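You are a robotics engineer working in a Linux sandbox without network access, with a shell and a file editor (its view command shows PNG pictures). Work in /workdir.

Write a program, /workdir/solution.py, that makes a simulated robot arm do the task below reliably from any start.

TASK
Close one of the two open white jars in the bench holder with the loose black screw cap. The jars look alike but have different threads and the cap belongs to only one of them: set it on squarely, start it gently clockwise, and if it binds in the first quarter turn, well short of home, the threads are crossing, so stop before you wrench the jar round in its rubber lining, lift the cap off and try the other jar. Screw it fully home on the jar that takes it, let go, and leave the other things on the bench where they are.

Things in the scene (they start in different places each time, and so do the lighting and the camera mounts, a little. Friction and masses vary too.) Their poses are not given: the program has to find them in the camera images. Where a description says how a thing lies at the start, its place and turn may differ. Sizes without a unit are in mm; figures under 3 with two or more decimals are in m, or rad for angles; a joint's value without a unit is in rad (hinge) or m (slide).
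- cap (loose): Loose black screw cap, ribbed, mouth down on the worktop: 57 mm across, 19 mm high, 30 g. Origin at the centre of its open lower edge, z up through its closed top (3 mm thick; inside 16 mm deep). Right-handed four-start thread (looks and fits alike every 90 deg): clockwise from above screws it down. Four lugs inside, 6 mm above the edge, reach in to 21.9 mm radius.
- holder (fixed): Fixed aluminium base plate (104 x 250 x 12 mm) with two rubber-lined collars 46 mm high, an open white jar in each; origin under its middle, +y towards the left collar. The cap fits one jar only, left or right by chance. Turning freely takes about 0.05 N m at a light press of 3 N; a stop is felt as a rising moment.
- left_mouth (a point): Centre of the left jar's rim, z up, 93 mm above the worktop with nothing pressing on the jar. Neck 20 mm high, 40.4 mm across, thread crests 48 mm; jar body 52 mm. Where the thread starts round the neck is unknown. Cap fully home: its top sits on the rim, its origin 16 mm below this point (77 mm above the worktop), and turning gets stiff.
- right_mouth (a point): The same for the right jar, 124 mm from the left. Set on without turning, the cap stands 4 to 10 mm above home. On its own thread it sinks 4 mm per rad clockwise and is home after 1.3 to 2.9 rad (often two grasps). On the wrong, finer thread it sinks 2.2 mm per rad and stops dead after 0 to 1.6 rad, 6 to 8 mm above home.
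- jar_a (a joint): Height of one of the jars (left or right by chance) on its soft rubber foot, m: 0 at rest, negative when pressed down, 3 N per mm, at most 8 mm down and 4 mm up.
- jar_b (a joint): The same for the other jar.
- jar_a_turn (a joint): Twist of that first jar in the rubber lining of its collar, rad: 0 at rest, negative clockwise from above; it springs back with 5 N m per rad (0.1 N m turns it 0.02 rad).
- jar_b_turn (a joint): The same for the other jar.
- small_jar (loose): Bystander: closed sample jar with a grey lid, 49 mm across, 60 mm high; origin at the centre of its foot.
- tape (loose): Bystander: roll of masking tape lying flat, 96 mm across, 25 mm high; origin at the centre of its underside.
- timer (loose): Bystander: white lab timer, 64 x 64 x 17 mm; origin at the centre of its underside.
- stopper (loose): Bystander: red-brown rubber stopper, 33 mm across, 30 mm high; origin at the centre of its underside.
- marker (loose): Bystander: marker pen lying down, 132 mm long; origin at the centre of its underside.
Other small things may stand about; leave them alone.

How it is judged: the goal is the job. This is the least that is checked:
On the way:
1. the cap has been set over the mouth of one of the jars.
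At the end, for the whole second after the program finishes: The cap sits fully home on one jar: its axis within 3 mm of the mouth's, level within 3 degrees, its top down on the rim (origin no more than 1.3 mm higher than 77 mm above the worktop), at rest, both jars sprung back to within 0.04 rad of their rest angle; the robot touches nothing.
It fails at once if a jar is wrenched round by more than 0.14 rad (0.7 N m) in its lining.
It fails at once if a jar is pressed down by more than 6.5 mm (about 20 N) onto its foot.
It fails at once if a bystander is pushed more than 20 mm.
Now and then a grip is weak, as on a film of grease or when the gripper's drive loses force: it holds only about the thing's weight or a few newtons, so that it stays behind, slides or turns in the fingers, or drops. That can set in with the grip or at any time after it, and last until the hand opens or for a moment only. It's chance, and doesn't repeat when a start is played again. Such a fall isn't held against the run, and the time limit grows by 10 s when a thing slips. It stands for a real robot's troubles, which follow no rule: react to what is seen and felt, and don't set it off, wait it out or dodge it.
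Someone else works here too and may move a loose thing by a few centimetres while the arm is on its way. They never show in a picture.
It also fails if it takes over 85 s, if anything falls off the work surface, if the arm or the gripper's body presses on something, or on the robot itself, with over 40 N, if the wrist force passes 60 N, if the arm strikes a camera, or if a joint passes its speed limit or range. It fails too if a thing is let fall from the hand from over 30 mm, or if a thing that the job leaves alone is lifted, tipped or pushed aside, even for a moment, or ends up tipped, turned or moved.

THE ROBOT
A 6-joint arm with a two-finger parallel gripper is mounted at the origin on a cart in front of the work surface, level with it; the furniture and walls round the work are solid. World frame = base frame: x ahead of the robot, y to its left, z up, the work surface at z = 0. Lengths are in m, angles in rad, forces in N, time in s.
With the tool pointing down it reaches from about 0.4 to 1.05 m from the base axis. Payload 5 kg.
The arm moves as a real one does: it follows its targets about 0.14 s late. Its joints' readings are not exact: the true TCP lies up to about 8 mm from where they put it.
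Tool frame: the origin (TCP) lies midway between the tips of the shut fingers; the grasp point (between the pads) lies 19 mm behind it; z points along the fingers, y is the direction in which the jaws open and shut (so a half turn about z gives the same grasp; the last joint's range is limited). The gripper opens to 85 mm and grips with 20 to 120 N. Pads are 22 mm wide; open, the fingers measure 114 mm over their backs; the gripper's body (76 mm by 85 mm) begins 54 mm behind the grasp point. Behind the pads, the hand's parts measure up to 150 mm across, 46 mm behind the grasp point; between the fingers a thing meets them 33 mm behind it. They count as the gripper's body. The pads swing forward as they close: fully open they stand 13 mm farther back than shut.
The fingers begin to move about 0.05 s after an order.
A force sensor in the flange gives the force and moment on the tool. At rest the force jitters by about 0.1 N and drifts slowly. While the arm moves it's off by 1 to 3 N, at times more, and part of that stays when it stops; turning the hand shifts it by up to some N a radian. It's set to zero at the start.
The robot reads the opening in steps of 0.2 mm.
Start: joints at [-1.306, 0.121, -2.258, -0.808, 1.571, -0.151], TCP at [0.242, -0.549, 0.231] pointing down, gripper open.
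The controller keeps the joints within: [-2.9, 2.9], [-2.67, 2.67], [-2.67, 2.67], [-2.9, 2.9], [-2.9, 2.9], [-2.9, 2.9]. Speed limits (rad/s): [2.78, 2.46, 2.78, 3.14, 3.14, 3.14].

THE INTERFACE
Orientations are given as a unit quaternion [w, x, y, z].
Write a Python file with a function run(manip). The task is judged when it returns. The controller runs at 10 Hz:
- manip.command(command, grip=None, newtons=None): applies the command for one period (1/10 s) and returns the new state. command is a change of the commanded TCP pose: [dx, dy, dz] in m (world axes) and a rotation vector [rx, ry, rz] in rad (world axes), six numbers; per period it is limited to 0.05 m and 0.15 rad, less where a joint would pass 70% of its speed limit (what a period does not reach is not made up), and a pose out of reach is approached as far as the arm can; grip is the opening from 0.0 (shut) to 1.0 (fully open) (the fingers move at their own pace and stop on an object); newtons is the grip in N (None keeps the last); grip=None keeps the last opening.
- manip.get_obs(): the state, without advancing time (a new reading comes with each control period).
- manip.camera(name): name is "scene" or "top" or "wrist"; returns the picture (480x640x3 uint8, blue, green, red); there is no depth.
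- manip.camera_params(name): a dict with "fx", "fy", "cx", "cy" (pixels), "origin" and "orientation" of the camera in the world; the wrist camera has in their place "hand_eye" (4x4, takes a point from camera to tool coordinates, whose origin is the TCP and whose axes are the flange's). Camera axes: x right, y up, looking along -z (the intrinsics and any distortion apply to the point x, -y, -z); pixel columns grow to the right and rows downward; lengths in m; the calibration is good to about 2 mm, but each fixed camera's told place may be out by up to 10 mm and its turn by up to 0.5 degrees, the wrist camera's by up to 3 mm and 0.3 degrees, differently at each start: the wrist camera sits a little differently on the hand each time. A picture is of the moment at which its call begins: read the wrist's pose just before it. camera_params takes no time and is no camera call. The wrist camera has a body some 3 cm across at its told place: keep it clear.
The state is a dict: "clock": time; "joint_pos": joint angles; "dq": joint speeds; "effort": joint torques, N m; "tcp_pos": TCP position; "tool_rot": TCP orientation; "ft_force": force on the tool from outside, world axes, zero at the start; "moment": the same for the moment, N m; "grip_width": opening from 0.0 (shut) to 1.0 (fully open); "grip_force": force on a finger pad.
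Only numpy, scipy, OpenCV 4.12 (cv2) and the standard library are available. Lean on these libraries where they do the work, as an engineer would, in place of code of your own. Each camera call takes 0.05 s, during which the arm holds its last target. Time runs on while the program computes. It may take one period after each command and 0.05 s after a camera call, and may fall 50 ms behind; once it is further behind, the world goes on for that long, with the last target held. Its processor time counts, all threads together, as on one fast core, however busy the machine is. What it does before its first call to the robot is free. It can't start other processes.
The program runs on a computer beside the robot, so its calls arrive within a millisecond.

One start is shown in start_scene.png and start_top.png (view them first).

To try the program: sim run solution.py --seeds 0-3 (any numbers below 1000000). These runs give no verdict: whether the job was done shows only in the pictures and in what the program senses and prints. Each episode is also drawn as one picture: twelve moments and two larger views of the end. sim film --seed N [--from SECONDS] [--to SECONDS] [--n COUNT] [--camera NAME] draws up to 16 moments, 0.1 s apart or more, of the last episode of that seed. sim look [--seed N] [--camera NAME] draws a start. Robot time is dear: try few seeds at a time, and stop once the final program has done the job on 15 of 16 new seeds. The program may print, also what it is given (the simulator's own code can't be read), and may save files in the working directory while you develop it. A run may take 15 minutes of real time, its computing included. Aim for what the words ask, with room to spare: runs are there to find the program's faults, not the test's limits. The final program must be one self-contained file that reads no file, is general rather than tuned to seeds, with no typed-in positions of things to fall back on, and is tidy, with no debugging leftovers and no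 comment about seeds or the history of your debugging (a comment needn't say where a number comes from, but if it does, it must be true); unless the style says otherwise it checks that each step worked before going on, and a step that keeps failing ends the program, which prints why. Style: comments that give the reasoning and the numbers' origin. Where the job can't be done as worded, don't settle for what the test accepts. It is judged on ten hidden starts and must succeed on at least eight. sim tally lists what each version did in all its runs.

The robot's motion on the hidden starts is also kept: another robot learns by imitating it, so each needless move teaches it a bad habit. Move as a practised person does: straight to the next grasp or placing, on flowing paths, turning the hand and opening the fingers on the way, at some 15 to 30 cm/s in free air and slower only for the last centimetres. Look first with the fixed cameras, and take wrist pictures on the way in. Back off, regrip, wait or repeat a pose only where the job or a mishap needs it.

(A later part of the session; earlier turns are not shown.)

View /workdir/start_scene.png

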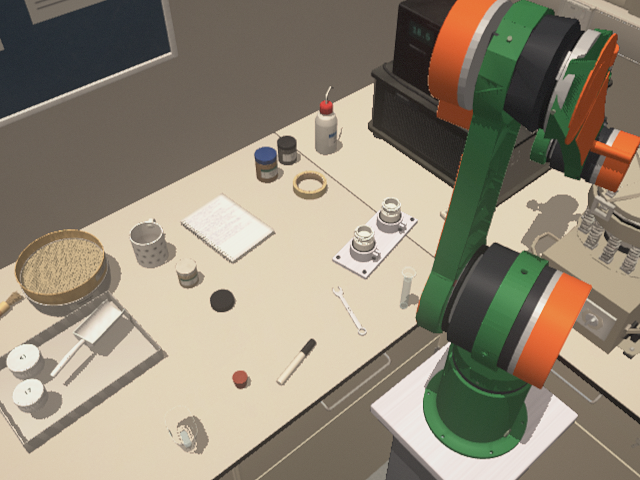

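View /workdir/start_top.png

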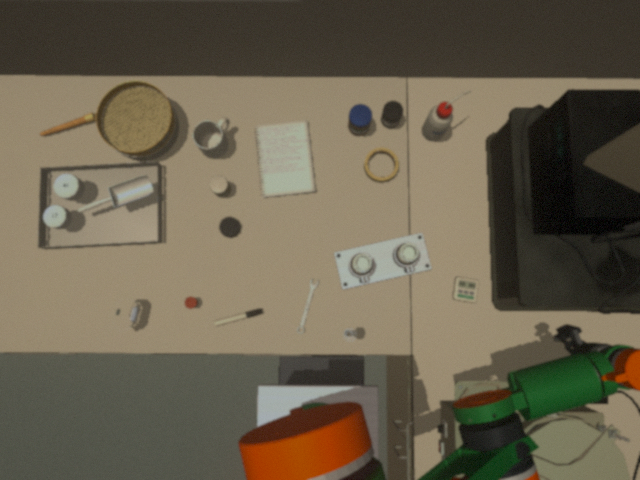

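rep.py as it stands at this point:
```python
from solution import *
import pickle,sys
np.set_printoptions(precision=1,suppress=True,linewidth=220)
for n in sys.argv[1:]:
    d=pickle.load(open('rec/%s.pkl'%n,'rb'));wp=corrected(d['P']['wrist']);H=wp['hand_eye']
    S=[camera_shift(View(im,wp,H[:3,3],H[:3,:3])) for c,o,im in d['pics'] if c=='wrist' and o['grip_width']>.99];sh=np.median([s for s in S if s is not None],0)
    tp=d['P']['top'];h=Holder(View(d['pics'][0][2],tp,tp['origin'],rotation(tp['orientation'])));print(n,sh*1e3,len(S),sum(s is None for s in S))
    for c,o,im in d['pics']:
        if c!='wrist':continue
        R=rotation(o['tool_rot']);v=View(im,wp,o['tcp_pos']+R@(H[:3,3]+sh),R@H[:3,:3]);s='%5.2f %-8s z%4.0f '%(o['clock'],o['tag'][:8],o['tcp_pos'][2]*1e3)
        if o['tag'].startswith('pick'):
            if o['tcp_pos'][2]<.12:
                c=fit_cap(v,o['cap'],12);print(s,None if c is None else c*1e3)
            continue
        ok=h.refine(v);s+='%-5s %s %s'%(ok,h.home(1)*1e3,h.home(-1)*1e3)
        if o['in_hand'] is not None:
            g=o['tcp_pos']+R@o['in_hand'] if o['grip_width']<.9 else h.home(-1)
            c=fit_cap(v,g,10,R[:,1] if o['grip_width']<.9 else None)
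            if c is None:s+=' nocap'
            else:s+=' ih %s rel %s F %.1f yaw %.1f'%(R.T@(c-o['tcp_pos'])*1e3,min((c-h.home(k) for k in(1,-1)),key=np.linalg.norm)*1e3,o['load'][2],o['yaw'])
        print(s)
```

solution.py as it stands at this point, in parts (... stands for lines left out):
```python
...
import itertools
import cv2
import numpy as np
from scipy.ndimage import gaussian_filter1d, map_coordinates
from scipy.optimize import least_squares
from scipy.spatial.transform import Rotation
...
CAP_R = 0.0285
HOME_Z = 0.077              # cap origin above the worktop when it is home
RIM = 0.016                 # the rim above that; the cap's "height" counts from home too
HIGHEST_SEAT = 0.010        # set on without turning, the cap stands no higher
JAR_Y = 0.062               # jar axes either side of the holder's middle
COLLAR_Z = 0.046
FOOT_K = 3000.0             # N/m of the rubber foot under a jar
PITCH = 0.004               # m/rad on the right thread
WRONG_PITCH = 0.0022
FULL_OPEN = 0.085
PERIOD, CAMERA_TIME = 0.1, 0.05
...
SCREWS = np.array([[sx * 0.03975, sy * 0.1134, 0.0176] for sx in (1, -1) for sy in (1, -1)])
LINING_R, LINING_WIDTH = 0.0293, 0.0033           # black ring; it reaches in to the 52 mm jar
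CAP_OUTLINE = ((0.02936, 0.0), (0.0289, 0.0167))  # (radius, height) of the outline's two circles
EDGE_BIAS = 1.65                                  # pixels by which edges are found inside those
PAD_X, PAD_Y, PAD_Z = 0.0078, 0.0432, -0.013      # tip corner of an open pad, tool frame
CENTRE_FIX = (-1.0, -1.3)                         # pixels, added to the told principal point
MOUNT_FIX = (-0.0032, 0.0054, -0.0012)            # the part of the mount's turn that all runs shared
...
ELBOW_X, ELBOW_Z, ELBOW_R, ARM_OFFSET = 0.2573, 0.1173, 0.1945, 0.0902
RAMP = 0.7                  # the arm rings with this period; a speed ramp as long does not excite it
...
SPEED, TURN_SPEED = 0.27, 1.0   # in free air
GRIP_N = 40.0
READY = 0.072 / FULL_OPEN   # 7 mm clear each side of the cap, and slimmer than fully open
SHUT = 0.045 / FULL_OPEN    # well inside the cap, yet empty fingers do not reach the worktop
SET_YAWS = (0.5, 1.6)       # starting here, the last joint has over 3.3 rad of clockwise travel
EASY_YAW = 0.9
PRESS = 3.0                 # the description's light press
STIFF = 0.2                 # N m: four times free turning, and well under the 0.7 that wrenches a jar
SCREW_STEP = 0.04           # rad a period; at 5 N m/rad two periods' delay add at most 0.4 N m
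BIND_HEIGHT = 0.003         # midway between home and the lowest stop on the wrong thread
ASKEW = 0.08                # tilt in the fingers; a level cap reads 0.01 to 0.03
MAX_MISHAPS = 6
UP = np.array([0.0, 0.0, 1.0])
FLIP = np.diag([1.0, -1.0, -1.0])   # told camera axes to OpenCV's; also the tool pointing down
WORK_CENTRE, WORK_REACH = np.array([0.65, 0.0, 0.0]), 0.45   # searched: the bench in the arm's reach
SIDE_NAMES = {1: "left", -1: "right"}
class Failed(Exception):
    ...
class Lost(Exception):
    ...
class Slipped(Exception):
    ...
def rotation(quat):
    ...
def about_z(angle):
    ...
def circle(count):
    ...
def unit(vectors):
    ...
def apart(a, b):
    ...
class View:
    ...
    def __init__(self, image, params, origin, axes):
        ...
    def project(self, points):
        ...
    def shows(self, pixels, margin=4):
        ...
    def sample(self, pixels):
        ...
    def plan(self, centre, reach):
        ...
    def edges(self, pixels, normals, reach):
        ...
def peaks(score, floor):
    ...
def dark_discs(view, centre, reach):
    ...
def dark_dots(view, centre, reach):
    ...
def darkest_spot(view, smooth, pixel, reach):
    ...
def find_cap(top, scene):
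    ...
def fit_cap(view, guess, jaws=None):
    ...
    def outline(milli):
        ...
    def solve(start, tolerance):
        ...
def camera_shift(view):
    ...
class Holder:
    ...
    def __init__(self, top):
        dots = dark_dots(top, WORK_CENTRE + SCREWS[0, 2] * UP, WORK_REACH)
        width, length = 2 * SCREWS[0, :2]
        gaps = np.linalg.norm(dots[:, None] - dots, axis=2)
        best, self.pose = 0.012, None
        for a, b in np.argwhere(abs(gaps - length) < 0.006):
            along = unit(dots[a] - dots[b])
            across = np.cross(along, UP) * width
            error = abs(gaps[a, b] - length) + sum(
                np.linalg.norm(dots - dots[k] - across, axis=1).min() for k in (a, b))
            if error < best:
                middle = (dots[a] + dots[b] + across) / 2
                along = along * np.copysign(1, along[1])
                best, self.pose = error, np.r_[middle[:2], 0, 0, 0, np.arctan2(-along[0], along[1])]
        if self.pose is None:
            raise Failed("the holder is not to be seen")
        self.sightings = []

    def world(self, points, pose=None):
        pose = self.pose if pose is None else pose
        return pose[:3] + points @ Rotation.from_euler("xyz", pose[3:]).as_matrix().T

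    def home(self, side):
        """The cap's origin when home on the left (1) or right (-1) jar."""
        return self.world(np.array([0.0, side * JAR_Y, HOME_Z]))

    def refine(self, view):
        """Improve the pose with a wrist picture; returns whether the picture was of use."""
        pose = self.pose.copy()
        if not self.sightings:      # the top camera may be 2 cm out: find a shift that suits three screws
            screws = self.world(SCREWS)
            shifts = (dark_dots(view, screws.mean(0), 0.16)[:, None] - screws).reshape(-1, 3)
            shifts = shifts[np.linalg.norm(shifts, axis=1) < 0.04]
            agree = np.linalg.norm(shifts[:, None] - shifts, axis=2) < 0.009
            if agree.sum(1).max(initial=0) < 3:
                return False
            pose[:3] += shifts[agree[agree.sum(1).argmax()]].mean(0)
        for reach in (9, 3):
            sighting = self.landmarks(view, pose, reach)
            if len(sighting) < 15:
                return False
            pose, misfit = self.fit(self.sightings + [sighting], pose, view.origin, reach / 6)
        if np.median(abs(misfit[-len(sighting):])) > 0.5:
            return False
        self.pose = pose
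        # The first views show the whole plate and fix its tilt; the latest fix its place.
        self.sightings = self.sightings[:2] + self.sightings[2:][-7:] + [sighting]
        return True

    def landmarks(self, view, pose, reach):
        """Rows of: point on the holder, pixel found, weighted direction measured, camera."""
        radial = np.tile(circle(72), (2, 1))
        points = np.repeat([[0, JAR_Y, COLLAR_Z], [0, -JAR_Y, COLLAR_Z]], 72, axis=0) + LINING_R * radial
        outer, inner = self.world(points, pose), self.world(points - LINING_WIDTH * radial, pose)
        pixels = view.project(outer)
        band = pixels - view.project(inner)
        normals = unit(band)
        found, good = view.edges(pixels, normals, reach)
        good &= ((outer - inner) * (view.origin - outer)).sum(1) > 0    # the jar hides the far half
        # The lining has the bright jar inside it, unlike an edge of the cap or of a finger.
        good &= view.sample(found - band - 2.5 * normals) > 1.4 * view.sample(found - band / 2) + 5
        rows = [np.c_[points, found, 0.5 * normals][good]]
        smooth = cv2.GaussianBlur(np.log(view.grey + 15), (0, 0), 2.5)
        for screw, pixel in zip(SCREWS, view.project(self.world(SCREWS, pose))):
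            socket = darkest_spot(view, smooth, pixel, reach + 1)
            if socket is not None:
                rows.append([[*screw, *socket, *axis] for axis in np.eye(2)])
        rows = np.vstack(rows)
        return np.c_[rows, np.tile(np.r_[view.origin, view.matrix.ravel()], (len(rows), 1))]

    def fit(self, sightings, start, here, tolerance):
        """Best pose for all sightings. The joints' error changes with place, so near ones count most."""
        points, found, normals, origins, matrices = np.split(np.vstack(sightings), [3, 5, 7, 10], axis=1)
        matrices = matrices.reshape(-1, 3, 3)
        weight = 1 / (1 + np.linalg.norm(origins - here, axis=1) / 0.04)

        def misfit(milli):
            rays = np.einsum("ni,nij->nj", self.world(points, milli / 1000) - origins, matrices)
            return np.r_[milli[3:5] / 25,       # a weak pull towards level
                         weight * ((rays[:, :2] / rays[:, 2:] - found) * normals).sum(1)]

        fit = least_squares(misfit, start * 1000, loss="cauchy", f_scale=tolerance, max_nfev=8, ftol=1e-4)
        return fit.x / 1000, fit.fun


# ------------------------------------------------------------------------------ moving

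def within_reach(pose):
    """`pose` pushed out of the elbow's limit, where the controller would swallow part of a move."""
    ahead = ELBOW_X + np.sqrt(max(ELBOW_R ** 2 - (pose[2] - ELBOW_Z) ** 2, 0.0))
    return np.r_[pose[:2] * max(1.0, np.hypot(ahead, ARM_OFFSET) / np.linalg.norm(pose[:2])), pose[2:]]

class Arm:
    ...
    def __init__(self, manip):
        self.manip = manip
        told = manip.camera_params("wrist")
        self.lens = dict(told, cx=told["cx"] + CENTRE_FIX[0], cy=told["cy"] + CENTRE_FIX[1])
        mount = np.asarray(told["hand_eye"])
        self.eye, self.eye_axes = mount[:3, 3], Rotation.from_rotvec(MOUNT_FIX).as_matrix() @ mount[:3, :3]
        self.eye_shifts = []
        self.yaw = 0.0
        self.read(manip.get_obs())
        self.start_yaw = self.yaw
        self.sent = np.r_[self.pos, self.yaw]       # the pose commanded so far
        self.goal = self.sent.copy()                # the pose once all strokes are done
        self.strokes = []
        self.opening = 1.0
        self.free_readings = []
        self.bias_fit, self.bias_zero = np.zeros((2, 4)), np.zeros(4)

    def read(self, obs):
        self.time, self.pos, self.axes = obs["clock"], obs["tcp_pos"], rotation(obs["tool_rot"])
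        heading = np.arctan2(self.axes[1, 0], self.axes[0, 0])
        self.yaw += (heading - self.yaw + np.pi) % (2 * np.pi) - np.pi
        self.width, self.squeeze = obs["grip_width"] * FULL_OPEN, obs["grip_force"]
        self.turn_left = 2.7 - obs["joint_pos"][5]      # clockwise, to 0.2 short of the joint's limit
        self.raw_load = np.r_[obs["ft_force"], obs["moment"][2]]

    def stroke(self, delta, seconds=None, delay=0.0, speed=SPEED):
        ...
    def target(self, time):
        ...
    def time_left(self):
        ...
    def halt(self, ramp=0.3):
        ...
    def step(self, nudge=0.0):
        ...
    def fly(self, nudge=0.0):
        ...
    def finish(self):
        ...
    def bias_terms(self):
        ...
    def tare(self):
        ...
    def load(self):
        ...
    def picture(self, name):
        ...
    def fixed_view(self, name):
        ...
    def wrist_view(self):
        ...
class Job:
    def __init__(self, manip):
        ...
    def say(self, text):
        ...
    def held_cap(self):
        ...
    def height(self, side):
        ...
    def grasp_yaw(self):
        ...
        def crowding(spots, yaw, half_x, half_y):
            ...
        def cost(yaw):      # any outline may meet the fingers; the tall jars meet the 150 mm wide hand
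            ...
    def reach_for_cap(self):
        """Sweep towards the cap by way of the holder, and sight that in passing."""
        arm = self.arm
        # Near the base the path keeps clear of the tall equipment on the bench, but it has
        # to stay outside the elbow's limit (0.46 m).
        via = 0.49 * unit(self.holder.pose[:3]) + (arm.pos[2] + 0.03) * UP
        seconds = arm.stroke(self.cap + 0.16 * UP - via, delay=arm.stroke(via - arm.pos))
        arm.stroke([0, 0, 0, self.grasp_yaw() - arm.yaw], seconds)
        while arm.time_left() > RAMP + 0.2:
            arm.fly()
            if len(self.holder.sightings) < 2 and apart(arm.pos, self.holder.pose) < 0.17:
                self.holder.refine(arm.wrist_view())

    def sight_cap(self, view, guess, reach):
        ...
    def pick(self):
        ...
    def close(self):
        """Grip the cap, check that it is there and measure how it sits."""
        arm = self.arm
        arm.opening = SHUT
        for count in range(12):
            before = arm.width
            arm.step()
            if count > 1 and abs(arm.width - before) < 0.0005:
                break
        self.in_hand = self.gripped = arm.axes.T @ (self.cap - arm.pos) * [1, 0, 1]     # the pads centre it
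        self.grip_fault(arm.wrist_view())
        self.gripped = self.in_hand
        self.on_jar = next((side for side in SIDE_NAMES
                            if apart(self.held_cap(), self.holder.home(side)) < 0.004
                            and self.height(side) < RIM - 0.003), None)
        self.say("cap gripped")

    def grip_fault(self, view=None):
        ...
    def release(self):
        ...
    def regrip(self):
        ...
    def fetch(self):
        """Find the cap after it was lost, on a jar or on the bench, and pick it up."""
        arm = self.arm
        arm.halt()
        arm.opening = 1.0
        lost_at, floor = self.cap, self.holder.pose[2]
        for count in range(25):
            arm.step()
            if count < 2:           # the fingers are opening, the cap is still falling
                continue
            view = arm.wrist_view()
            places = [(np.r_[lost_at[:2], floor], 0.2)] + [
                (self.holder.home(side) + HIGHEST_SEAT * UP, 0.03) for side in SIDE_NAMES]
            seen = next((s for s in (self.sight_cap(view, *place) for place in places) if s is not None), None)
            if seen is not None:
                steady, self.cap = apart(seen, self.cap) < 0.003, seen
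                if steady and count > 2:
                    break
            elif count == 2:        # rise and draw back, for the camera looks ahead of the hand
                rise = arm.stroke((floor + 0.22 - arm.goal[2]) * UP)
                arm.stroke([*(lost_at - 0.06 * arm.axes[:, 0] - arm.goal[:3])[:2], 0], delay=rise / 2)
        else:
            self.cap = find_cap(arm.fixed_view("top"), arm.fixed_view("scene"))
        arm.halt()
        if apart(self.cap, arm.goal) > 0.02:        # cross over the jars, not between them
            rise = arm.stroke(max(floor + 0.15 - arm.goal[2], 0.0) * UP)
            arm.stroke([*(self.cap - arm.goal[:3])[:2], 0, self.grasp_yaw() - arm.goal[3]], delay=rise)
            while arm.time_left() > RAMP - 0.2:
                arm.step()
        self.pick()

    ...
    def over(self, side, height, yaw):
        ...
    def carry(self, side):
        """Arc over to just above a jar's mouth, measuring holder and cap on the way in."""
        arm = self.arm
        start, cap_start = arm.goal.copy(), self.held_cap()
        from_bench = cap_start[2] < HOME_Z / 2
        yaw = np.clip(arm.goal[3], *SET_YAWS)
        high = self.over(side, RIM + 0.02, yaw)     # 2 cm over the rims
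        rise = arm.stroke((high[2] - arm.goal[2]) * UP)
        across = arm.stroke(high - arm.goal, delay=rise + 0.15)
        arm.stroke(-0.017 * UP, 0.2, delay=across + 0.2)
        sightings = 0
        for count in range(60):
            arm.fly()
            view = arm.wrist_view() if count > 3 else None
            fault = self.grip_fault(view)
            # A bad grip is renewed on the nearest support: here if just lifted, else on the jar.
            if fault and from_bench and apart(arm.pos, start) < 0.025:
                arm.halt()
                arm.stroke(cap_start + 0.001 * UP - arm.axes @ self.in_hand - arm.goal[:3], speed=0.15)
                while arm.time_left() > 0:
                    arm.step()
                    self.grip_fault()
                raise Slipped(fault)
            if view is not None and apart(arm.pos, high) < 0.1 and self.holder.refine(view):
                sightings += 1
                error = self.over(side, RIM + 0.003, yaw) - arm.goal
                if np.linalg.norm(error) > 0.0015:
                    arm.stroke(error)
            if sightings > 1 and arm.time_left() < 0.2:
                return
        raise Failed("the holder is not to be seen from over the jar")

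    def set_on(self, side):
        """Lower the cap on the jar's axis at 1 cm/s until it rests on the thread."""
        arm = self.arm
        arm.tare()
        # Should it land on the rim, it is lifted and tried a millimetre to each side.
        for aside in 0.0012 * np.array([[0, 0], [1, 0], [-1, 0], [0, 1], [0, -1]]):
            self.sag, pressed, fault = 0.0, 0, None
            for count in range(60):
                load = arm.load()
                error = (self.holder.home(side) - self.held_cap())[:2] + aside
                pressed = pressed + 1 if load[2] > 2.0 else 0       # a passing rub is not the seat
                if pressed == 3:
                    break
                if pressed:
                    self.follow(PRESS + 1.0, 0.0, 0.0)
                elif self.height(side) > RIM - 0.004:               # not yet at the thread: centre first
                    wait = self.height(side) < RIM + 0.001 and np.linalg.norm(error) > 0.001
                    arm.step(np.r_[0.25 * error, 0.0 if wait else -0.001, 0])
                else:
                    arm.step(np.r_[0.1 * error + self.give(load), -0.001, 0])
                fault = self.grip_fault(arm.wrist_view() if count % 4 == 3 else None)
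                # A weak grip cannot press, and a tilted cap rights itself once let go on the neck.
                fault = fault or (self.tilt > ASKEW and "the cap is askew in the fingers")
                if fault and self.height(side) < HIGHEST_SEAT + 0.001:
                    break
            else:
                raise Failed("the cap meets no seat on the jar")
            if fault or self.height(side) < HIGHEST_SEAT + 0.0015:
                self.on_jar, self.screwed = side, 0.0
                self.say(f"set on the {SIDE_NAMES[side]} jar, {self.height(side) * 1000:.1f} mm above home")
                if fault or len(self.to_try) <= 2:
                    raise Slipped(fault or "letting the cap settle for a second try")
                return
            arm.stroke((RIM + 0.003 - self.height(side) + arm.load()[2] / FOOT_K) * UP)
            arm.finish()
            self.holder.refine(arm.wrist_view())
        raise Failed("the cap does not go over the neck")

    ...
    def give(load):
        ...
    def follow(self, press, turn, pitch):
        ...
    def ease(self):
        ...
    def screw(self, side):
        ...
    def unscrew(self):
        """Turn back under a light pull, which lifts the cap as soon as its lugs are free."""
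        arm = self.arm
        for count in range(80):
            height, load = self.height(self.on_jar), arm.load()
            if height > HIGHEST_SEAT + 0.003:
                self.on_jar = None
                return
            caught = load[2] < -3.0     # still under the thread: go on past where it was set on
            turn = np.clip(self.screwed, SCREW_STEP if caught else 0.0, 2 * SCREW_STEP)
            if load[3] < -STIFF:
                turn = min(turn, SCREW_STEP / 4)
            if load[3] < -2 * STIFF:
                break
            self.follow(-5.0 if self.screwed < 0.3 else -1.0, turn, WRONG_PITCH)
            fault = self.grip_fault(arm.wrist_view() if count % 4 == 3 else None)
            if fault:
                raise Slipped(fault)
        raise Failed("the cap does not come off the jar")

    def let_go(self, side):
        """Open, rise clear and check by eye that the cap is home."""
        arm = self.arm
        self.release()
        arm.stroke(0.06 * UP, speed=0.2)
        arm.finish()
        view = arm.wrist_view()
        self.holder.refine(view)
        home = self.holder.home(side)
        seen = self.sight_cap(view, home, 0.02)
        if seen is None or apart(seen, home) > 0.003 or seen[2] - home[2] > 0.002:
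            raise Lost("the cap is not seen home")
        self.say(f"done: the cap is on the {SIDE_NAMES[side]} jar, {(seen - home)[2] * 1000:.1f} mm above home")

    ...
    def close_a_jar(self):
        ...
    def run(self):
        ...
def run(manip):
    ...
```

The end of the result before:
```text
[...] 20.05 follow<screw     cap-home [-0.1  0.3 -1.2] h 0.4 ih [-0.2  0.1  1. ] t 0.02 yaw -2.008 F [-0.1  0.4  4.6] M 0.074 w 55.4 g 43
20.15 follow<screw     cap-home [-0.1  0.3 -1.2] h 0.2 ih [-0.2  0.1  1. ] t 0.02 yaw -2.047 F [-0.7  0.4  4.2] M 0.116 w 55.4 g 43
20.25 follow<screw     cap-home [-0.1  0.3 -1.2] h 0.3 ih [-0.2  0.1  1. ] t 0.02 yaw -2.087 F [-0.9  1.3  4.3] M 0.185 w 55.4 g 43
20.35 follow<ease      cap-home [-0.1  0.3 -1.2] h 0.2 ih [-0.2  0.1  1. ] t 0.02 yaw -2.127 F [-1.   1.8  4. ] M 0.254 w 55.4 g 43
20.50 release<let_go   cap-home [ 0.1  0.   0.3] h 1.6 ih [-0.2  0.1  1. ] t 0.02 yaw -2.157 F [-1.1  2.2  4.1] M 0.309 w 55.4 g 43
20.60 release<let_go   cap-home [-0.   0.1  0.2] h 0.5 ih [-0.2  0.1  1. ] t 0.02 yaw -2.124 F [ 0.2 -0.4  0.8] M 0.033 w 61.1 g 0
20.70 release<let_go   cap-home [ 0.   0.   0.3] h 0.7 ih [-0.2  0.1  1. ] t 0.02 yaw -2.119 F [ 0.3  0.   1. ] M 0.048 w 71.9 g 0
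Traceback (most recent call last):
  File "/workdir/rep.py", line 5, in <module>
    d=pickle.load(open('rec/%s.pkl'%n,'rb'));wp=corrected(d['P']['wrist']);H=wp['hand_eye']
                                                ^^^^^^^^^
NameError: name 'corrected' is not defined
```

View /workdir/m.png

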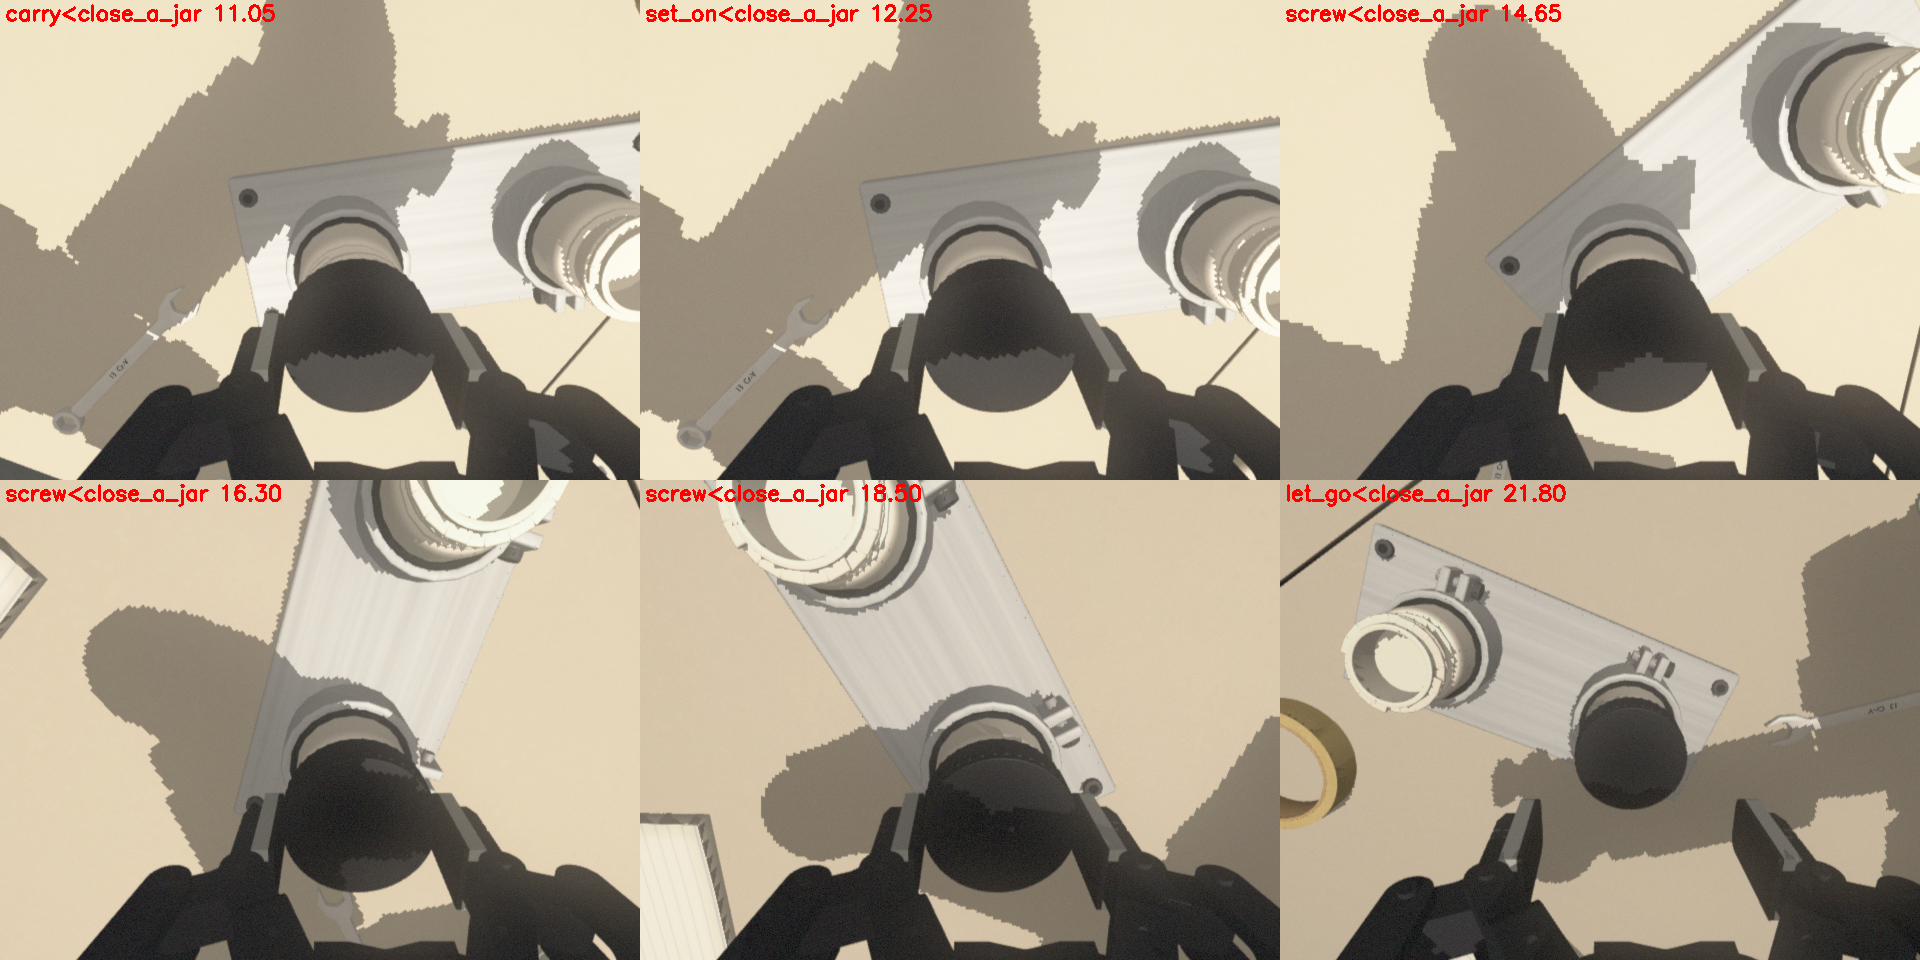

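```bash
cd /workdir; cat > rep.py <<'E'
from solution import *
import pickle,sys
np.set_printoptions(precision=1,suppress=True,linewidth=220)
def replay(n,verbose=True,draw=None):
    d=pickle.load(open('rec/%s.pkl'%n,'rb'));t=d['P']['wrist'];wp=dict(t,cx=t['cx']+CENTRE_FIX[0],cy=t['cy']+CENTRE_FIX[1]);H=t['hand_eye'].copy();H[:3,:3]=Rotation.from_rotvec(MOUNT_FIX).as_matrix()@H[:3,:3]
    tp=d['P']['top'];h=Holder(View(d['pics'][0][2],tp,tp['origin'],rotation(tp['orientation'])));S=[];I=[]
    for c,o,im in d['pics']:
        if c!='wrist':continue
        if o['grip_width']>.99:
            s=camera_shift(View(im,wp,H[:3,3],H[:3,:3]))
            if s is not None:S.append(s)
        sh=np.median(S,0) if S else np.zeros(3)
        R=rotation(o['tool_rot']);v=View(im,wp,o['tcp_pos']+R@(H[:3,3]+sh),R@H[:3,:3]);s='%5.2f %-8s z%4.0f sh %s %d '%(o['clock'],o['tag'][:8],o['tcp_pos'][2]*1e3,sh*1e3,len(S))
        if not o['tag'].startswith(('reach','carry','screw','let_go')) or (o['tag'][:5]=='carry' and min(apart(o['tcp_pos'],h.home(k)) for k in(1,-1))>.1):continue
        ok=h.refine(v);s+='%-5s %s %s tilt %s n %d'%(ok,h.home(1)*1e3,h.home(-1)*1e3,h.pose[3:5]*1e3,len(h.sightings[-1]) if ok else 0)
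        if verbose:print(s)
        if ok:
            im=im.copy()
            for r in h.sightings[-1]:cv2.circle(im,tuple(r[3:5].round().astype(int)),1,(0,0,255),-1)
            for p in v.project(h.world(SCREWS)):cv2.circle(im,tuple(p.round().astype(int)),9,(0,255,0),1)
            cv2.putText(im,'%.2f'%o['clock'],(5,20),0,.7,(0,0,255),2);I.append(im)
    if draw:
        I=[I[k] for k in draw];cv2.imwrite('m.png',np.vstack([np.hstack(I[i:i+3]) for i in range(0,len(I),3)]))
if __name__=='__main__': replay(sys.argv[1],draw=eval(sys.argv[2]) if len(sys.argv)>2 else None)
E
python3 rep.py 8862 "[0,1,2,4,7,10]"
```

View /workdir/m.png

```text
 2.40 reach_fo z 256 sh [-1.3  2.5 -0.1] 1 True  [550.1  74.4  73. ] [498.5 -38.4  74.9] tilt [-14.9  -0.4] n 16
 2.55 reach_fo z 257 sh [-1.3  2.5 -0.1] 2 True  [550.2  73.9  72.5] [498.7 -38.9  74.6] tilt [-16.9   4.2] n 28
 6.70 carry<cl z 107 sh [-1.3  2.5 -0.1] 7 True  [550.6  77.3  83.2] [499.5 -35.7  85.5] tilt [-18.5   3.8] n 22
 6.85 carry<cl z 113 sh [-1.3  2.5 -0.1] 7 True  [552.5  78.9  75.4] [502.6 -34.   87.7] tilt [-99.6   1.8] n 21
 7.00 carry<cl z 112 sh [-1.3  2.5 -0.1] 7 True  [552.9  78.9  74.8] [503.6 -34.2  87.6] tilt [-103.5    4.4] n 19
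 7.15 carry<cl z 111 sh [-1.3  2.5 -0.1] 7 False [552.9  78.9  74.8] [503.6 -34.2  87.6] tilt [-103.5    4.4] n 0
 7.30 carry<cl z 110 sh [-1.3  2.5 -0.1] 7 False [552.9  78.9  74.8] [503.6 -34.2  87.6] tilt [-103.5    4.4] n 0
 7.45 carry<cl z 106 sh [-1.3  2.5 -0.1] 7 True  [551.9  78.5  75.6] [503.2 -35.   86.6] tilt [-88.8   0.6] n 19
 7.60 carry<cl z 102 sh [-1.3  2.5 -0.1] 7 True  [551.5  78.   76.1] [502.9 -35.7  85.7] tilt [-77.6  -1.6] n 19
 7.75 carry<cl z  98 sh [-1.3  2.5 -0.1] 7 True  [551.3  77.8  76.4] [502.7 -36.   85.2] tilt [-70.8  -4. ] n 19
 7.90 carry<cl z  94 sh [-1.3  2.5 -0.1] 7 True  [550.2  78.1  77.2] [501.7 -35.8  84.8] tilt [-61.9 -52.8] n 19
 8.05 carry<cl z  95 sh [-1.3  2.5 -0.1] 7 True  [549.4  78.   84.1] [500.3 -35.9  84.6] tilt [  -4.  -123.7] n 21
 8.20 carry<cl z  96 sh [-1.3  2.5 -0.1] 7 True  [549.1  78.2  92.8] [499.3 -35.1  85.2] tilt [  62.  -203.3] n 28
 8.35 carry<cl z  97 sh [-1.3  2.5 -0.1] 7 True  [549.8  77.8  94.9] [500.1 -35.4  85.3] tilt [  78.4 -185.7] n 26
 8.50 carry<cl z  99 sh [-1.3  2.5 -0.1] 7 True  [550.5  77.4  96.5] [501.2 -35.8  85.3] tilt [  91.8 -157.1] n 25
 8.65 carry<cl z 103 sh [-1.3  2.5 -0.1] 7 True  [552.1  76.2  99.3] [503.5 -36.9  84.4] tilt [120.9 -87.9] n 24
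 8.80 carry<cl z 107 sh [-1.3  2.5 -0.1] 7 True  [552.2  75.9  99.2] [503.5 -37.1  84.4] tilt [120.1 -79.2] n 23
 8.95 carry<cl z 111 sh [-1.3  2.5 -0.1] 7 True  [552.1  75.9  98.7] [503.2 -37.1  84.8] tilt [112.9 -82.4] n 23
 9.10 carry<cl z 115 sh [-1.3  2.5 -0.1] 7 True  [552.9  75.2  99.6] [504.  -37.8  84.6] tilt [121.1 -45.3] n 25
 9.25 carry<cl z 116 sh [-1.3  2.5 -0.1] 7 True  [553.   75.1 100.1] [504.  -37.8  84.9] tilt [122.6 -42.8] n 23
 9.40 carry<cl z 117 sh [-1.3  2.5 -0.1] 7 True  [551.7  68.7  79. ] [499.8 -43.8  75.8] tilt [26.  37.9] n 25
 9.55 carry<cl z 118 sh [-1.3  2.5 -0.1] 7 True  [550.5  68.9  76.1] [498.4 -43.6  75.6] tilt [3.7 2.4] n 41
 9.70 carry<cl z 118 sh [-1.3  2.5 -0.1] 7 True  [550.5  68.8  75.5] [498.4 -43.7  75.3] tilt [2.  2.8] n 41
 9.85 carry<cl z 114 sh [-1.3  2.5 -0.1] 7 True  [550.4  68.8  75. ] [498.3 -43.7  75. ] tilt [0.3 1.1] n 43
10.00 carry<cl z 108 sh [-1.3  2.5 -0.1] 7 True  [550.4  68.7  74.8] [498.3 -43.8  74.7] tilt [0.8 2.4] n 41
10.15 carry<cl z 103 sh [-1.3  2.5 -0.1] 7 True  [550.5  68.7  74.7] [498.2 -43.8  74.6] tilt [1.  3.7] n 41
12.95 screw<cl z  79 sh [-1.3  2.5 -0.1] 7 True  [550.6  68.8  74.8] [498.2 -43.6  74.8] tilt [0.  5.6] n 35
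13.50 screw<cl z  77 sh [-1.3  2.5 -0.1] 7 True  [550.8  68.7  74.7] [498.1 -43.5  74.9] tilt [-2.4 11.1] n 44
14.05 screw<cl z  76 sh [-1.3  2.5 -0.1] 7 True  [550.8  68.7  74.7] [498.  -43.5  74.7] tilt [-0.  12.2] n 53
14.60 screw<cl z  75 sh [-1.3  2.5 -0.1] 7 True  [550.8  68.7  74.5] [497.8 -43.4  74.5] tilt [0.2 9.9] n 62
15.15 screw<cl z  74 sh [-1.3  2.5 -0.1] 7 True  [550.8  68.7  74.6] [497.7 -43.4  74.4] tilt [1.8 9.2] n 58
15.70 screw<cl z  74 sh [-1.3  2.5 -0.1] 7 True  [550.8  68.7  74.6] [497.7 -43.4  74.2] tilt [3.1 8.4] n 58
16.25 screw<cl z  73 sh [-1.3  2.5 -0.1] 7 True  [550.7  68.7  74.5] [497.6 -43.4  74. ] tilt [4.  6.1] n 57
16.70 screw<cl z  73 sh [-1.3  2.5 -0.1] 7 True  [550.6  68.7  74.4] [497.7 -43.4  73.9] tilt [4.1 3.1] n 59
18.05 let_go<c z 132 sh [-1.3  2.5 -0.1] 7 True  [550.4  69.2  73.8] [497.9 -43.2  74.3] tilt [-4.3  0.7] n 59
```

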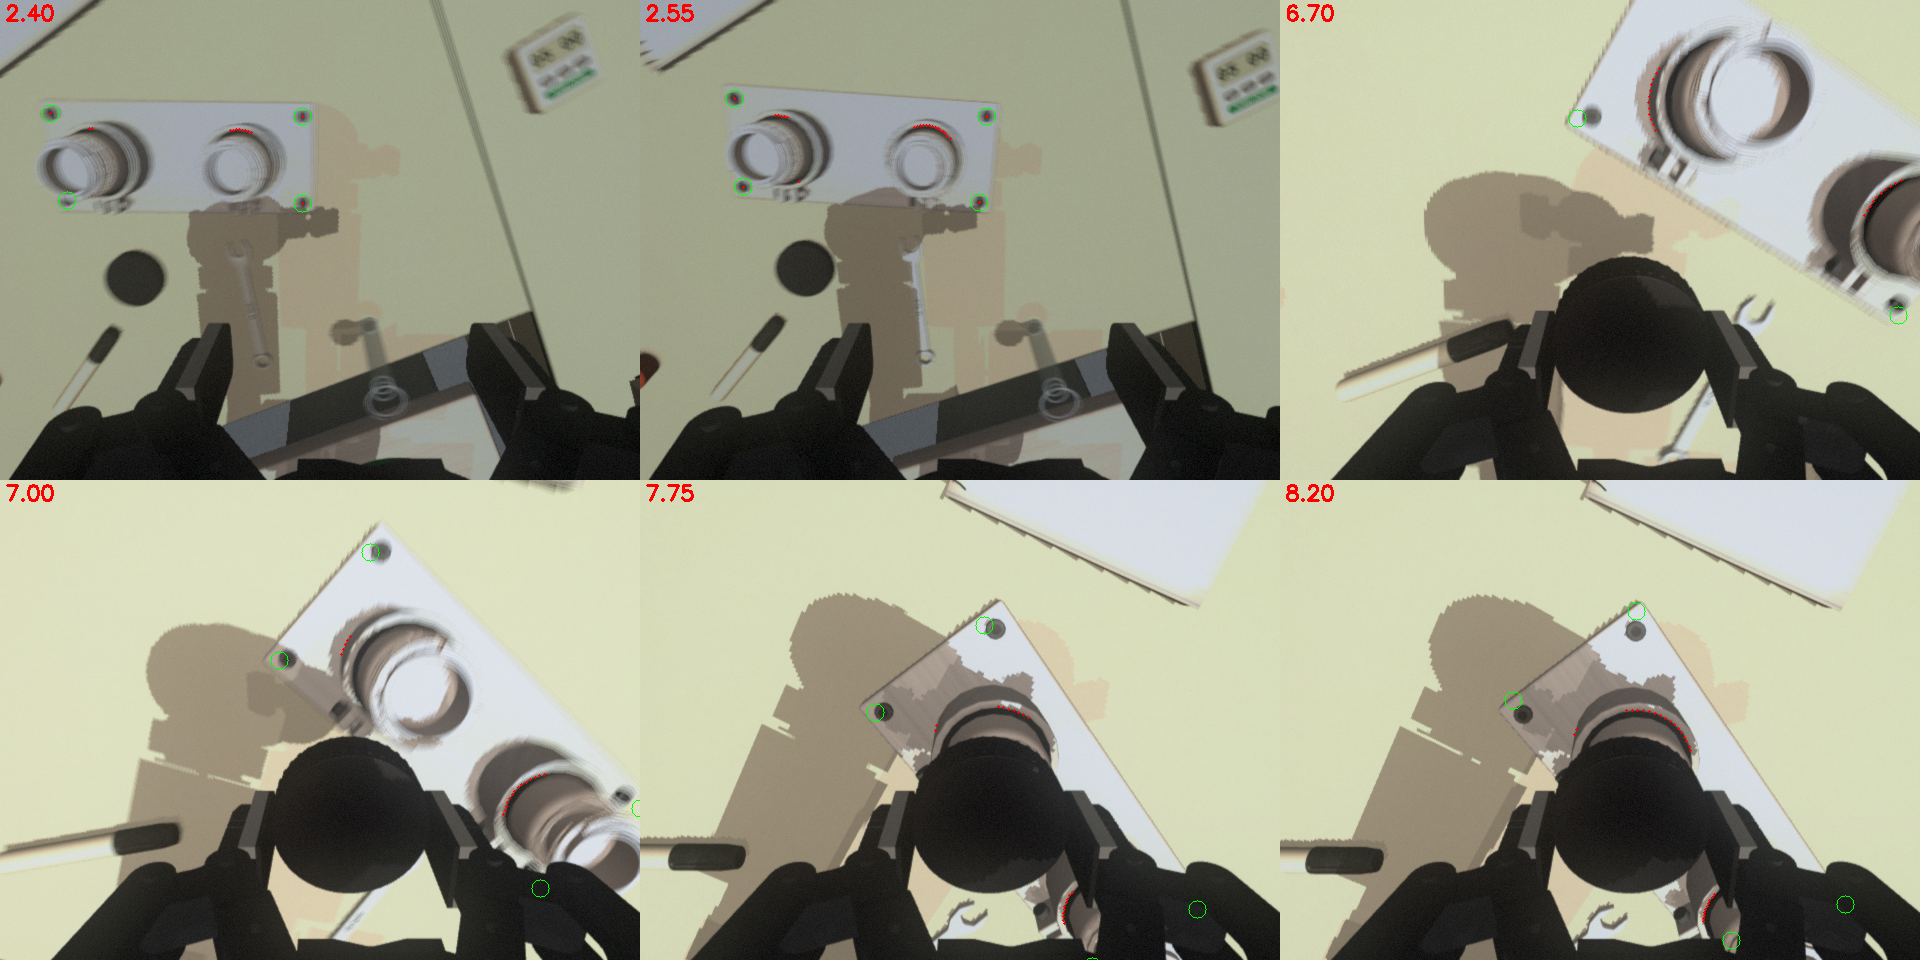

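```bash
cd /workdir; python3 - <<'E'
s=open('solution.py').read()
a=s.index("    def refine(self, view):");b=s.index("    def landmarks(")
s=s[:a]+'''    def locate(self, view, least):
        """Shift the pose so that at least `least` screws fall on dark dots; good to some millimetres."""
        screws = self.world(SCREWS)
        shifts = (dark_dots(view, screws.mean(0), 0.125 + self.doubt)[:, None] - screws).reshape(-1, 3)
        shifts = shifts[np.linalg.norm(shifts, axis=1) < self.doubt]
        agree = np.linalg.norm(shifts[:, None] - shifts, axis=2) < 0.007
        if agree.sum(1).max(initial=0) < least:
            return False
        self.pose[:3] += shifts[agree[agree.sum(1).argmax()]].mean(0)
        self.doubt = 0.012
        return True

    def refine(self, view, speed):
        """Improve the pose with a wrist picture; returns whether it served for the fine fit.

        Blur displaces things by up to 2 cm per m/s of `speed`, so that takes a slow hand.
        """
        if not self.sightings:
            self.locate(view, 2)
        if speed > 0.08:
            return False
        pose = self.pose
        for reach in (6, 3) if self.sightings else (14, 6, 3):
            sighting = self.landmarks(view, pose, reach, 1 / (1 + speed / 0.04))
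            if len(sighting) < 18:
                return False
            pose, misfit = self.fit(self.sightings + [sighting], pose, view.origin, reach / 6)
        if np.mean(abs(misfit[-len(sighting):]) < 0.3) < 0.7:
            return False
        self.pose, self.sightings = pose, self.sightings[-9:] + [sighting]
        return True

'''+s[b:]
s=s.replace("def landmarks(self, view, pose, reach):","def landmarks(self, view, pose, reach, weight):")
s=s.replace("found, 0.5 * normals][good]]","found, 0.5 * weight * normals][good]]").replace("for axis in np.eye(2)])","for axis in weight * np.eye(2)])")
a=s.index('        """Best pose for all sightings.');b=s.index("# ------------------------------------------------------------------------------ moving")
s=s[:a]+'''        """Best pose for all sightings. The joints' error changes with place, so near ones count most."""
        points, found, normals, origins, matrices = np.split(np.vstack(sightings), [3, 5, 7, 10], axis=1)
        matrices = matrices.reshape(-1, 3, 3)
        weight = 1 / (1 + np.linalg.norm(origins - here, axis=1) / 0.04)
        # The plate stands level on the bench, but for what the joints' error makes of that.
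        level = np.array([0, 0, 1000 * self.floor, 0, 0, 0])
        leeway = np.array([np.inf, np.inf, 5.0, 20.0, 20.0, np.inf])        # mm and mrad

        def misfit(milli):
            rays = np.einsum("ni,nij->nj", self.world(points, milli / 1000) - origins, matrices)
            return np.r_[(milli - level) / leeway, weight * ((rays[:, :2] / rays[:, 2:] - found) * normals).sum(1)]

        bounds = level - leeway, level + leeway
        fit = least_squares(misfit, np.clip(start * 1000, *bounds), bounds=bounds, loss="cauchy",
                            f_scale=tolerance, max_nfev=10, ftol=1e-4)
        return fit.x / 1000, fit.fun


'''+s[b:]
s=s.replace('''            raise Failed("the holder is not to be seen")
        self.sightings = []
''','''            raise Failed("the holder is not to be seen")
        self.doubt = 0.035      # the top camera's error and the arm's together
        self.floor = None       # the worktop's height, known once the cap is gripped on it
        self.sightings = []
''')
s=s.replace('''        while arm.time_left() > RAMP + 0.2:
            arm.fly()
            if len(self.holder.sightings) < 2 and apart(arm.pos, self.holder.pose) < 0.17:
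                self.holder.refine(arm.wrist_view())
''','''        located = False
        while arm.time_left() > RAMP + 0.2:
            arm.fly()
            if not located and apart(arm.pos, self.holder.pose) < 0.17:
                located = self.holder.locate(arm.wrist_view(), 3)
''')
s=s.replace('''        self.gripped = self.in_hand
''','''        self.gripped = self.in_hand
        if self.holder.floor is None:
            self.holder.floor = self.holder.pose[2] = self.held_cap()[2]
''')
s=s.replace('''        self.yaw = 0.0
        self.read(manip.get_obs())
''','''        self.pos, self.yaw = np.zeros(3), 0.0
        self.read(manip.get_obs())
''')
s=s.replace('''        self.time, self.pos, self.axes = obs["clock"], obs["tcp_pos"], rotation(obs["tool_rot"])
        heading = np.arctan2(self.axes[1, 0], self.axes[0, 0])
        self.yaw += (heading - self.yaw + np.pi) % (2 * np.pi) - np.pi
''','''        self.time, self.axes = obs["clock"], rotation(obs["tool_rot"])
        turned = (np.arctan2(self.axes[1, 0], self.axes[0, 0]) - self.yaw + np.pi) % (2 * np.pi) - np.pi
        self.speed = (np.linalg.norm(obs["tcp_pos"] - self.pos) + abs(turned) * self.eye[0]) / PERIOD
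        self.pos, self.yaw = np.asarray(obs["tcp_pos"]), self.yaw + turned
''')
s=s.replace("        self.speed = (np.linalg.norm","        # The speed is about the camera's; it reads high after a picture, which errs on the safe side.\n        self.speed = (np.linalg.norm")
s=s.replace('''            if view is not None and apart(arm.pos, high) < 0.1 and self.holder.refine(view):
                sightings += 1
''','''            if view is not None and apart(arm.pos, high) < 0.12:
                sightings += self.holder.refine(view, arm.speed)
''')
s=s.replace("if sightings > 1 and arm.time_left() < 0.2:","if sightings and arm.time_left() < 0.2:")
s=s.replace('''                fault = self.grip_fault(arm.wrist_view() if count % 4 == 3 else None)
                # A weak''','''                view = arm.wrist_view() if count % 4 == 0 else None
                if view is not None:
                    self.holder.refine(view, arm.speed)
                fault = self.grip_fault(view)
                # A weak''')
s=s.replace("            self.holder.refine(arm.wrist_view())\n","")
s=s.replace('''        view = arm.wrist_view()
        self.holder.refine(view)
        fault = self.grip_fault(view)
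''','''        fault = self.grip_fault(arm.wrist_view())
''')
s=s.replace('''        view = arm.wrist_view()
        self.holder.refine(view)
        home = self.holder.home(side)
        seen = self.sight_cap(view, home, 0.02)''','''        home = self.holder.home(side)
        seen = self.sight_cap(arm.wrist_view(), home, 0.02)''')
open('solution.py','w').write(s)
E
cat > rep.py <<'E'
from solution import *
import pickle,sys,time
np.set_printoptions(precision=1,suppress=True,linewidth=220)
def replay(n,verbose=True):
    d=pickle.load(open('rec/%s.pkl'%n,'rb'));t=d['P']['wrist'];wp=dict(t,cx=t['cx']+CENTRE_FIX[0],cy=t['cy']+CENTRE_FIX[1]);H=t['hand_eye'].copy();H[:3,:3]=Rotation.from_rotvec(MOUNT_FIX).as_matrix()@H[:3,:3]
    tp=d['P']['top'];h=Holder(View(d['pics'][0][2],tp,tp['origin'],rotation(tp['orientation'])));S=[];loc=False;T=np.array([l['clock'] for l in d['log']]);tm=0;nok=nall=0;rel=[];first=None
    for c,o,im in d['pics']:
        if c!='wrist':continue
        if o['grip_width']>.99:
            s=camera_shift(View(im,wp,H[:3,3],H[:3,:3]))
            if s is not None:S.append(s)
        sh=np.median(S,0) if S else np.zeros(3);tag=o['tag']
        R=rotation(o['tool_rot']);v=View(im,wp,o['tcp_pos']+R@(H[:3,3]+sh),R@H[:3,:3]);p=d['log'][np.searchsorted(T,o['clock']-.01)-1]
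        sp=(np.linalg.norm(p['tcp_pos']-o['tcp_pos'])+abs(p['yaw']-o['yaw'])*.084)/.1
        s='%5.2f %-8s z%4.0f v%.2f '%(o['clock'],tag[:8],o['tcp_pos'][2]*1e3,sp);sd=min((1,-1),key=lambda k:apart(o['tcp_pos'],h.home(k)))
        if tag.startswith('reach'):
            if not loc and apart(o['tcp_pos'],h.pose)<.17: ok=loc=h.locate(v,3)
            else: continue
        elif tag.startswith('close'):
            if h.floor is None:h.floor=h.pose[2]=fit_cap(v,o['tcp_pos'],R[:,1])[0][2]
            continue
        elif tag.startswith(('carry','set_on')) and apart(o['tcp_pos'],h.home(sd))<.12:
            t0=time.process_time();ok=h.refine(v,sp);tm=max(tm,time.process_time()-t0);nok+=ok;nall+=sp<=.08
            if ok and first is None:first=h.home(1)
        elif tag.startswith('screw'):
            f=fit_cap(v,o['tcp_pos']+R@o['in_hand'],R[:,1]);rel.append((f[0]-h.home(sd))*1e3+[0,0,o['load'][2]/3]);continue
        elif tag.startswith('let_go'):
            f=fit_cap(v,h.home(sd));print(n,'ok %d/%d t %.3f'%(nok,nall,tm),'floor %.1f'%(h.floor*1e3),'z,tilt',h.pose[2:5]*1e3,'first',(first-h.home(1))*1e3,'stop',rel[-1],'final',(f[0]-h.home(sd))*1e3);continue
        else:continue
        if verbose:print(s+'%-5s %s %s tilt %s n %d'%(ok,h.home(1)*1e3,h.home(-1)*1e3,h.pose[3:5]*1e3,len(h.sightings[-1]) if h.sightings else 0))
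for n in sys.argv[1:]: replay(n,len(sys.argv)==2)
E
export OMP_NUM_THREADS=1; python3 rep.py 8862; python3 rep.py $(ls rec | sed s/.pkl//)
```

```text
 2.40 reach_fo z 256 v0.30 True  [549.2  72.5  77. ] [496.8 -39.9  77. ] tilt [0. 0.] n 0
 6.25 carry<cl z  45 v0.16 False [549.2  72.5  76. ] [496.8 -39.9  76. ] tilt [0. 0.] n 0
 6.40 carry<cl z  67 v0.16 False [549.2  72.5  76. ] [496.8 -39.9  76. ] tilt [0. 0.] n 0
 6.55 carry<cl z  90 v0.20 False [549.2  72.5  76. ] [496.8 -39.9  76. ] tilt [0. 0.] n 0
 6.70 carry<cl z 107 v0.22 False [553.2  70.7  76. ] [500.8 -41.7  76. ] tilt [0. 0.] n 0
 6.85 carry<cl z 113 v0.24 False [552.6  70.8  76. ] [500.2 -41.6  76. ] tilt [0. 0.] n 0
 7.00 carry<cl z 112 v0.25 False [552.6  71.3  76. ] [500.2 -41.1  76. ] tilt [0. 0.] n 0
 7.15 carry<cl z 111 v0.22 False [551.9  68.7  76. ] [499.5 -43.7  76. ] tilt [0. 0.] n 0
 7.30 carry<cl z 110 v0.15 False [552.4  69.7  76. ] [500.  -42.7  76. ] tilt [0. 0.] n 0
 7.45 carry<cl z 106 v0.08 True  [550.8  69.   75.4] [498.4 -43.4  75.3] tilt [ 0.5 -0.1] n 39
 7.60 carry<cl z 102 v0.03 True  [550.6  68.9  75. ] [498.3 -43.5  74.9] tilt [ 0.6 -0.2] n 39
 7.75 carry<cl z  98 v0.03 True  [550.6  68.9  74.8] [498.3 -43.5  74.8] tilt [ 0.3 -0.1] n 37
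 7.90 carry<cl z  94 v0.02 True  [550.6  68.9  74.8] [498.2 -43.5  74.8] tilt [-0.1  0.1] n 36
 8.05 carry<cl z  95 v0.01 True  [550.6  68.9  74.8] [498.2 -43.5  74.9] tilt [-0.8  0.4] n 36
 8.20 carry<cl z  96 v0.01 True  [550.6  68.9  74.9] [498.2 -43.5  75. ] tilt [-0.8  0.3] n 36
 8.35 carry<cl z  97 v0.01 True  [550.5  68.9  74.9] [498.2 -43.5  75. ] tilt [-1.2  0.4] n 37
 8.50 carry<cl z  99 v0.02 True  [550.6  68.8  74.8] [498.3 -43.6  74.9] tilt [-1.3  4. ] n 38
 8.65 carry<cl z 103 v0.03 True  [550.6  68.8  74.6] [498.3 -43.7  74.9] tilt [-1.8  5.1] n 39
 8.80 carry<cl z 107 v0.03 True  [550.6  68.8  74.7] [498.3 -43.7  74.9] tilt [-1.6  4.7] n 38
 8.95 carry<cl z 111 v0.03 True  [550.6  68.8  74.7] [498.3 -43.7  74.9] tilt [-1.6  4.4] n 38
 9.10 carry<cl z 115 v0.02 True  [550.5  68.7  74.7] [498.3 -43.7  74.9] tilt [-1.9  4.4] n 38
 9.25 carry<cl z 116 v0.01 True  [550.5  68.7  74.7] [498.2 -43.7  74.9] tilt [-1.9  4.2] n 38
 9.40 carry<cl z 117 v0.01 True  [550.5  68.7  74.8] [498.2 -43.7  74.9] tilt [-1.6  3.9] n 40
 9.55 carry<cl z 118 v0.01 True  [550.5  68.7  74.8] [498.2 -43.7  74.9] tilt [-1.2  3.5] n 41
 9.70 carry<cl z 118 v0.01 True  [550.5  68.7  74.8] [498.2 -43.7  74.9] tilt [-0.4  3.3] n 40
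 9.85 carry<cl z 114 v0.04 True  [550.5  68.7  74.8] [498.2 -43.8  74.8] tilt [-0.1  3.9] n 43
10.00 carry<cl z 108 v0.05 True  [550.5  68.7  74.8] [498.2 -43.8  74.8] tilt [0.2 4. ] n 41
10.15 carry<cl z 103 v0.04 True  [550.5  68.7  74.8] [498.2 -43.8  74.7] tilt [0.6 2.6] n 41
10.60 set_on<c z  92 v0.01 True  [550.5  68.7  74.8] [498.2 -43.7  74.7] tilt [0.9 1.2] n 41
11.05 set_on<c z  88 v0.01 True  [550.5  68.8  74.7] [498.2 -43.7  74.7] tilt [0.4 1.4] n 41
11.50 set_on<c z  85 v0.01 True  [550.5  68.8  74.6] [498.2 -43.6  74.7] tilt [-0.2  1.3] n 41
11.95 set_on<c z  81 v0.01 True  [550.6  68.8  74.6] [498.2 -43.6  74.7] tilt [-0.8  1.5] n 40
12.40 set_on<c z  78 v0.00 True  [550.6  68.9  74.6] [498.3 -43.6  74.8] tilt [-1.4  1.5] n 39
8862 ok 24/24 t 0.033 floor -1.0 z,tilt [-2.3 -1.4  1.5] first [0.2 0.1 0.8] stop [ 0.2 -0.1  0.4] final [0.  0.4 0.2]
10599 ok 14/14 t 0.028 floor -1.9 z,tilt [-3.2  2.3 -1.6] first [ 0.  -0.5  0.9] stop [-0.1  0.1  0.2] final [ 0.   0.6 -0.2]
16674 ok 9/9 t 0.029 floor -1.6 z,tilt [-2.  16.7  1.6] first [ 0.1 -0.4 -1.3] stop [-0.8 -0.1  0.4] final [ 0.1  0.2 -0. ]
39193 ok 6/6 t 0.027 floor -1.8 z,tilt [-2.7  4.7 -0.4] first [ 0.1 -0.1  0.1] stop [-0.1 -0.1 -0.1] final [-0.2  0.4 -0.7]
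43416 ok 6/6 t 0.030 floor -2.6 z,tilt [-3.5  9.8 -6.2] first [-0.2  0.2 -0.8] stop [-0.   0.1  1. ] final [0.2 0.1 0.5]
62750 ok 14/14 t 0.027 floor -2.2 z,tilt [-3.2 15.7  1.8] first [-0.1 -0.1 -0.6] stop [0.3 0.7 1. ] final [0.1 0.7 0.6]
64965 ok 8/8 t 0.027 floor -3.4 z,tilt [-2.9 11.6  5.7] first [-0.5 -0.3 -0.8] stop [ 0.  -0.   0.6] final [-0.1  0.3  0.6]
76649 ok 14/14 t 0.026 floor -1.8 z,tilt [-3.3  3.   0.7] first [-0.3 -0.5  0.6] stop [0.1 0.2 0.3] final [ 0.3  0.6 -0.2]
80977 ok 15/15 t 0.031 floor -1.5 z,tilt [-3.   4.5  0.3] first [-0.1 -0.6  0.4] stop [0.2 0.3 0.3] final [ 0.1  0.8 -0.4]
8862 ok 24/24 t 0.029 floor -1.0 z,tilt [-2.3 -1.4  1.5] first [0.2 0.1 0.8] stop [ 0.2 -0.1  0.4] final [0.  0.4 0.2]
88832 ok 13/13 t 0.030 floor -1.8 z,tilt [-2.9 15.8  1.3] first [ 0.2 -0.2 -0.9] stop [0.1 0.6 1.9] final [0.2 0.5 1.3]
95069 ok 7/7 t 0.032 floor -2.2 z,tilt [-3.6  8.7  1.6] first [ 0.  -0.2  0.7] stop [-0.2 -0.4  1.1] final [ 0.3 -0.5  2.1]
```

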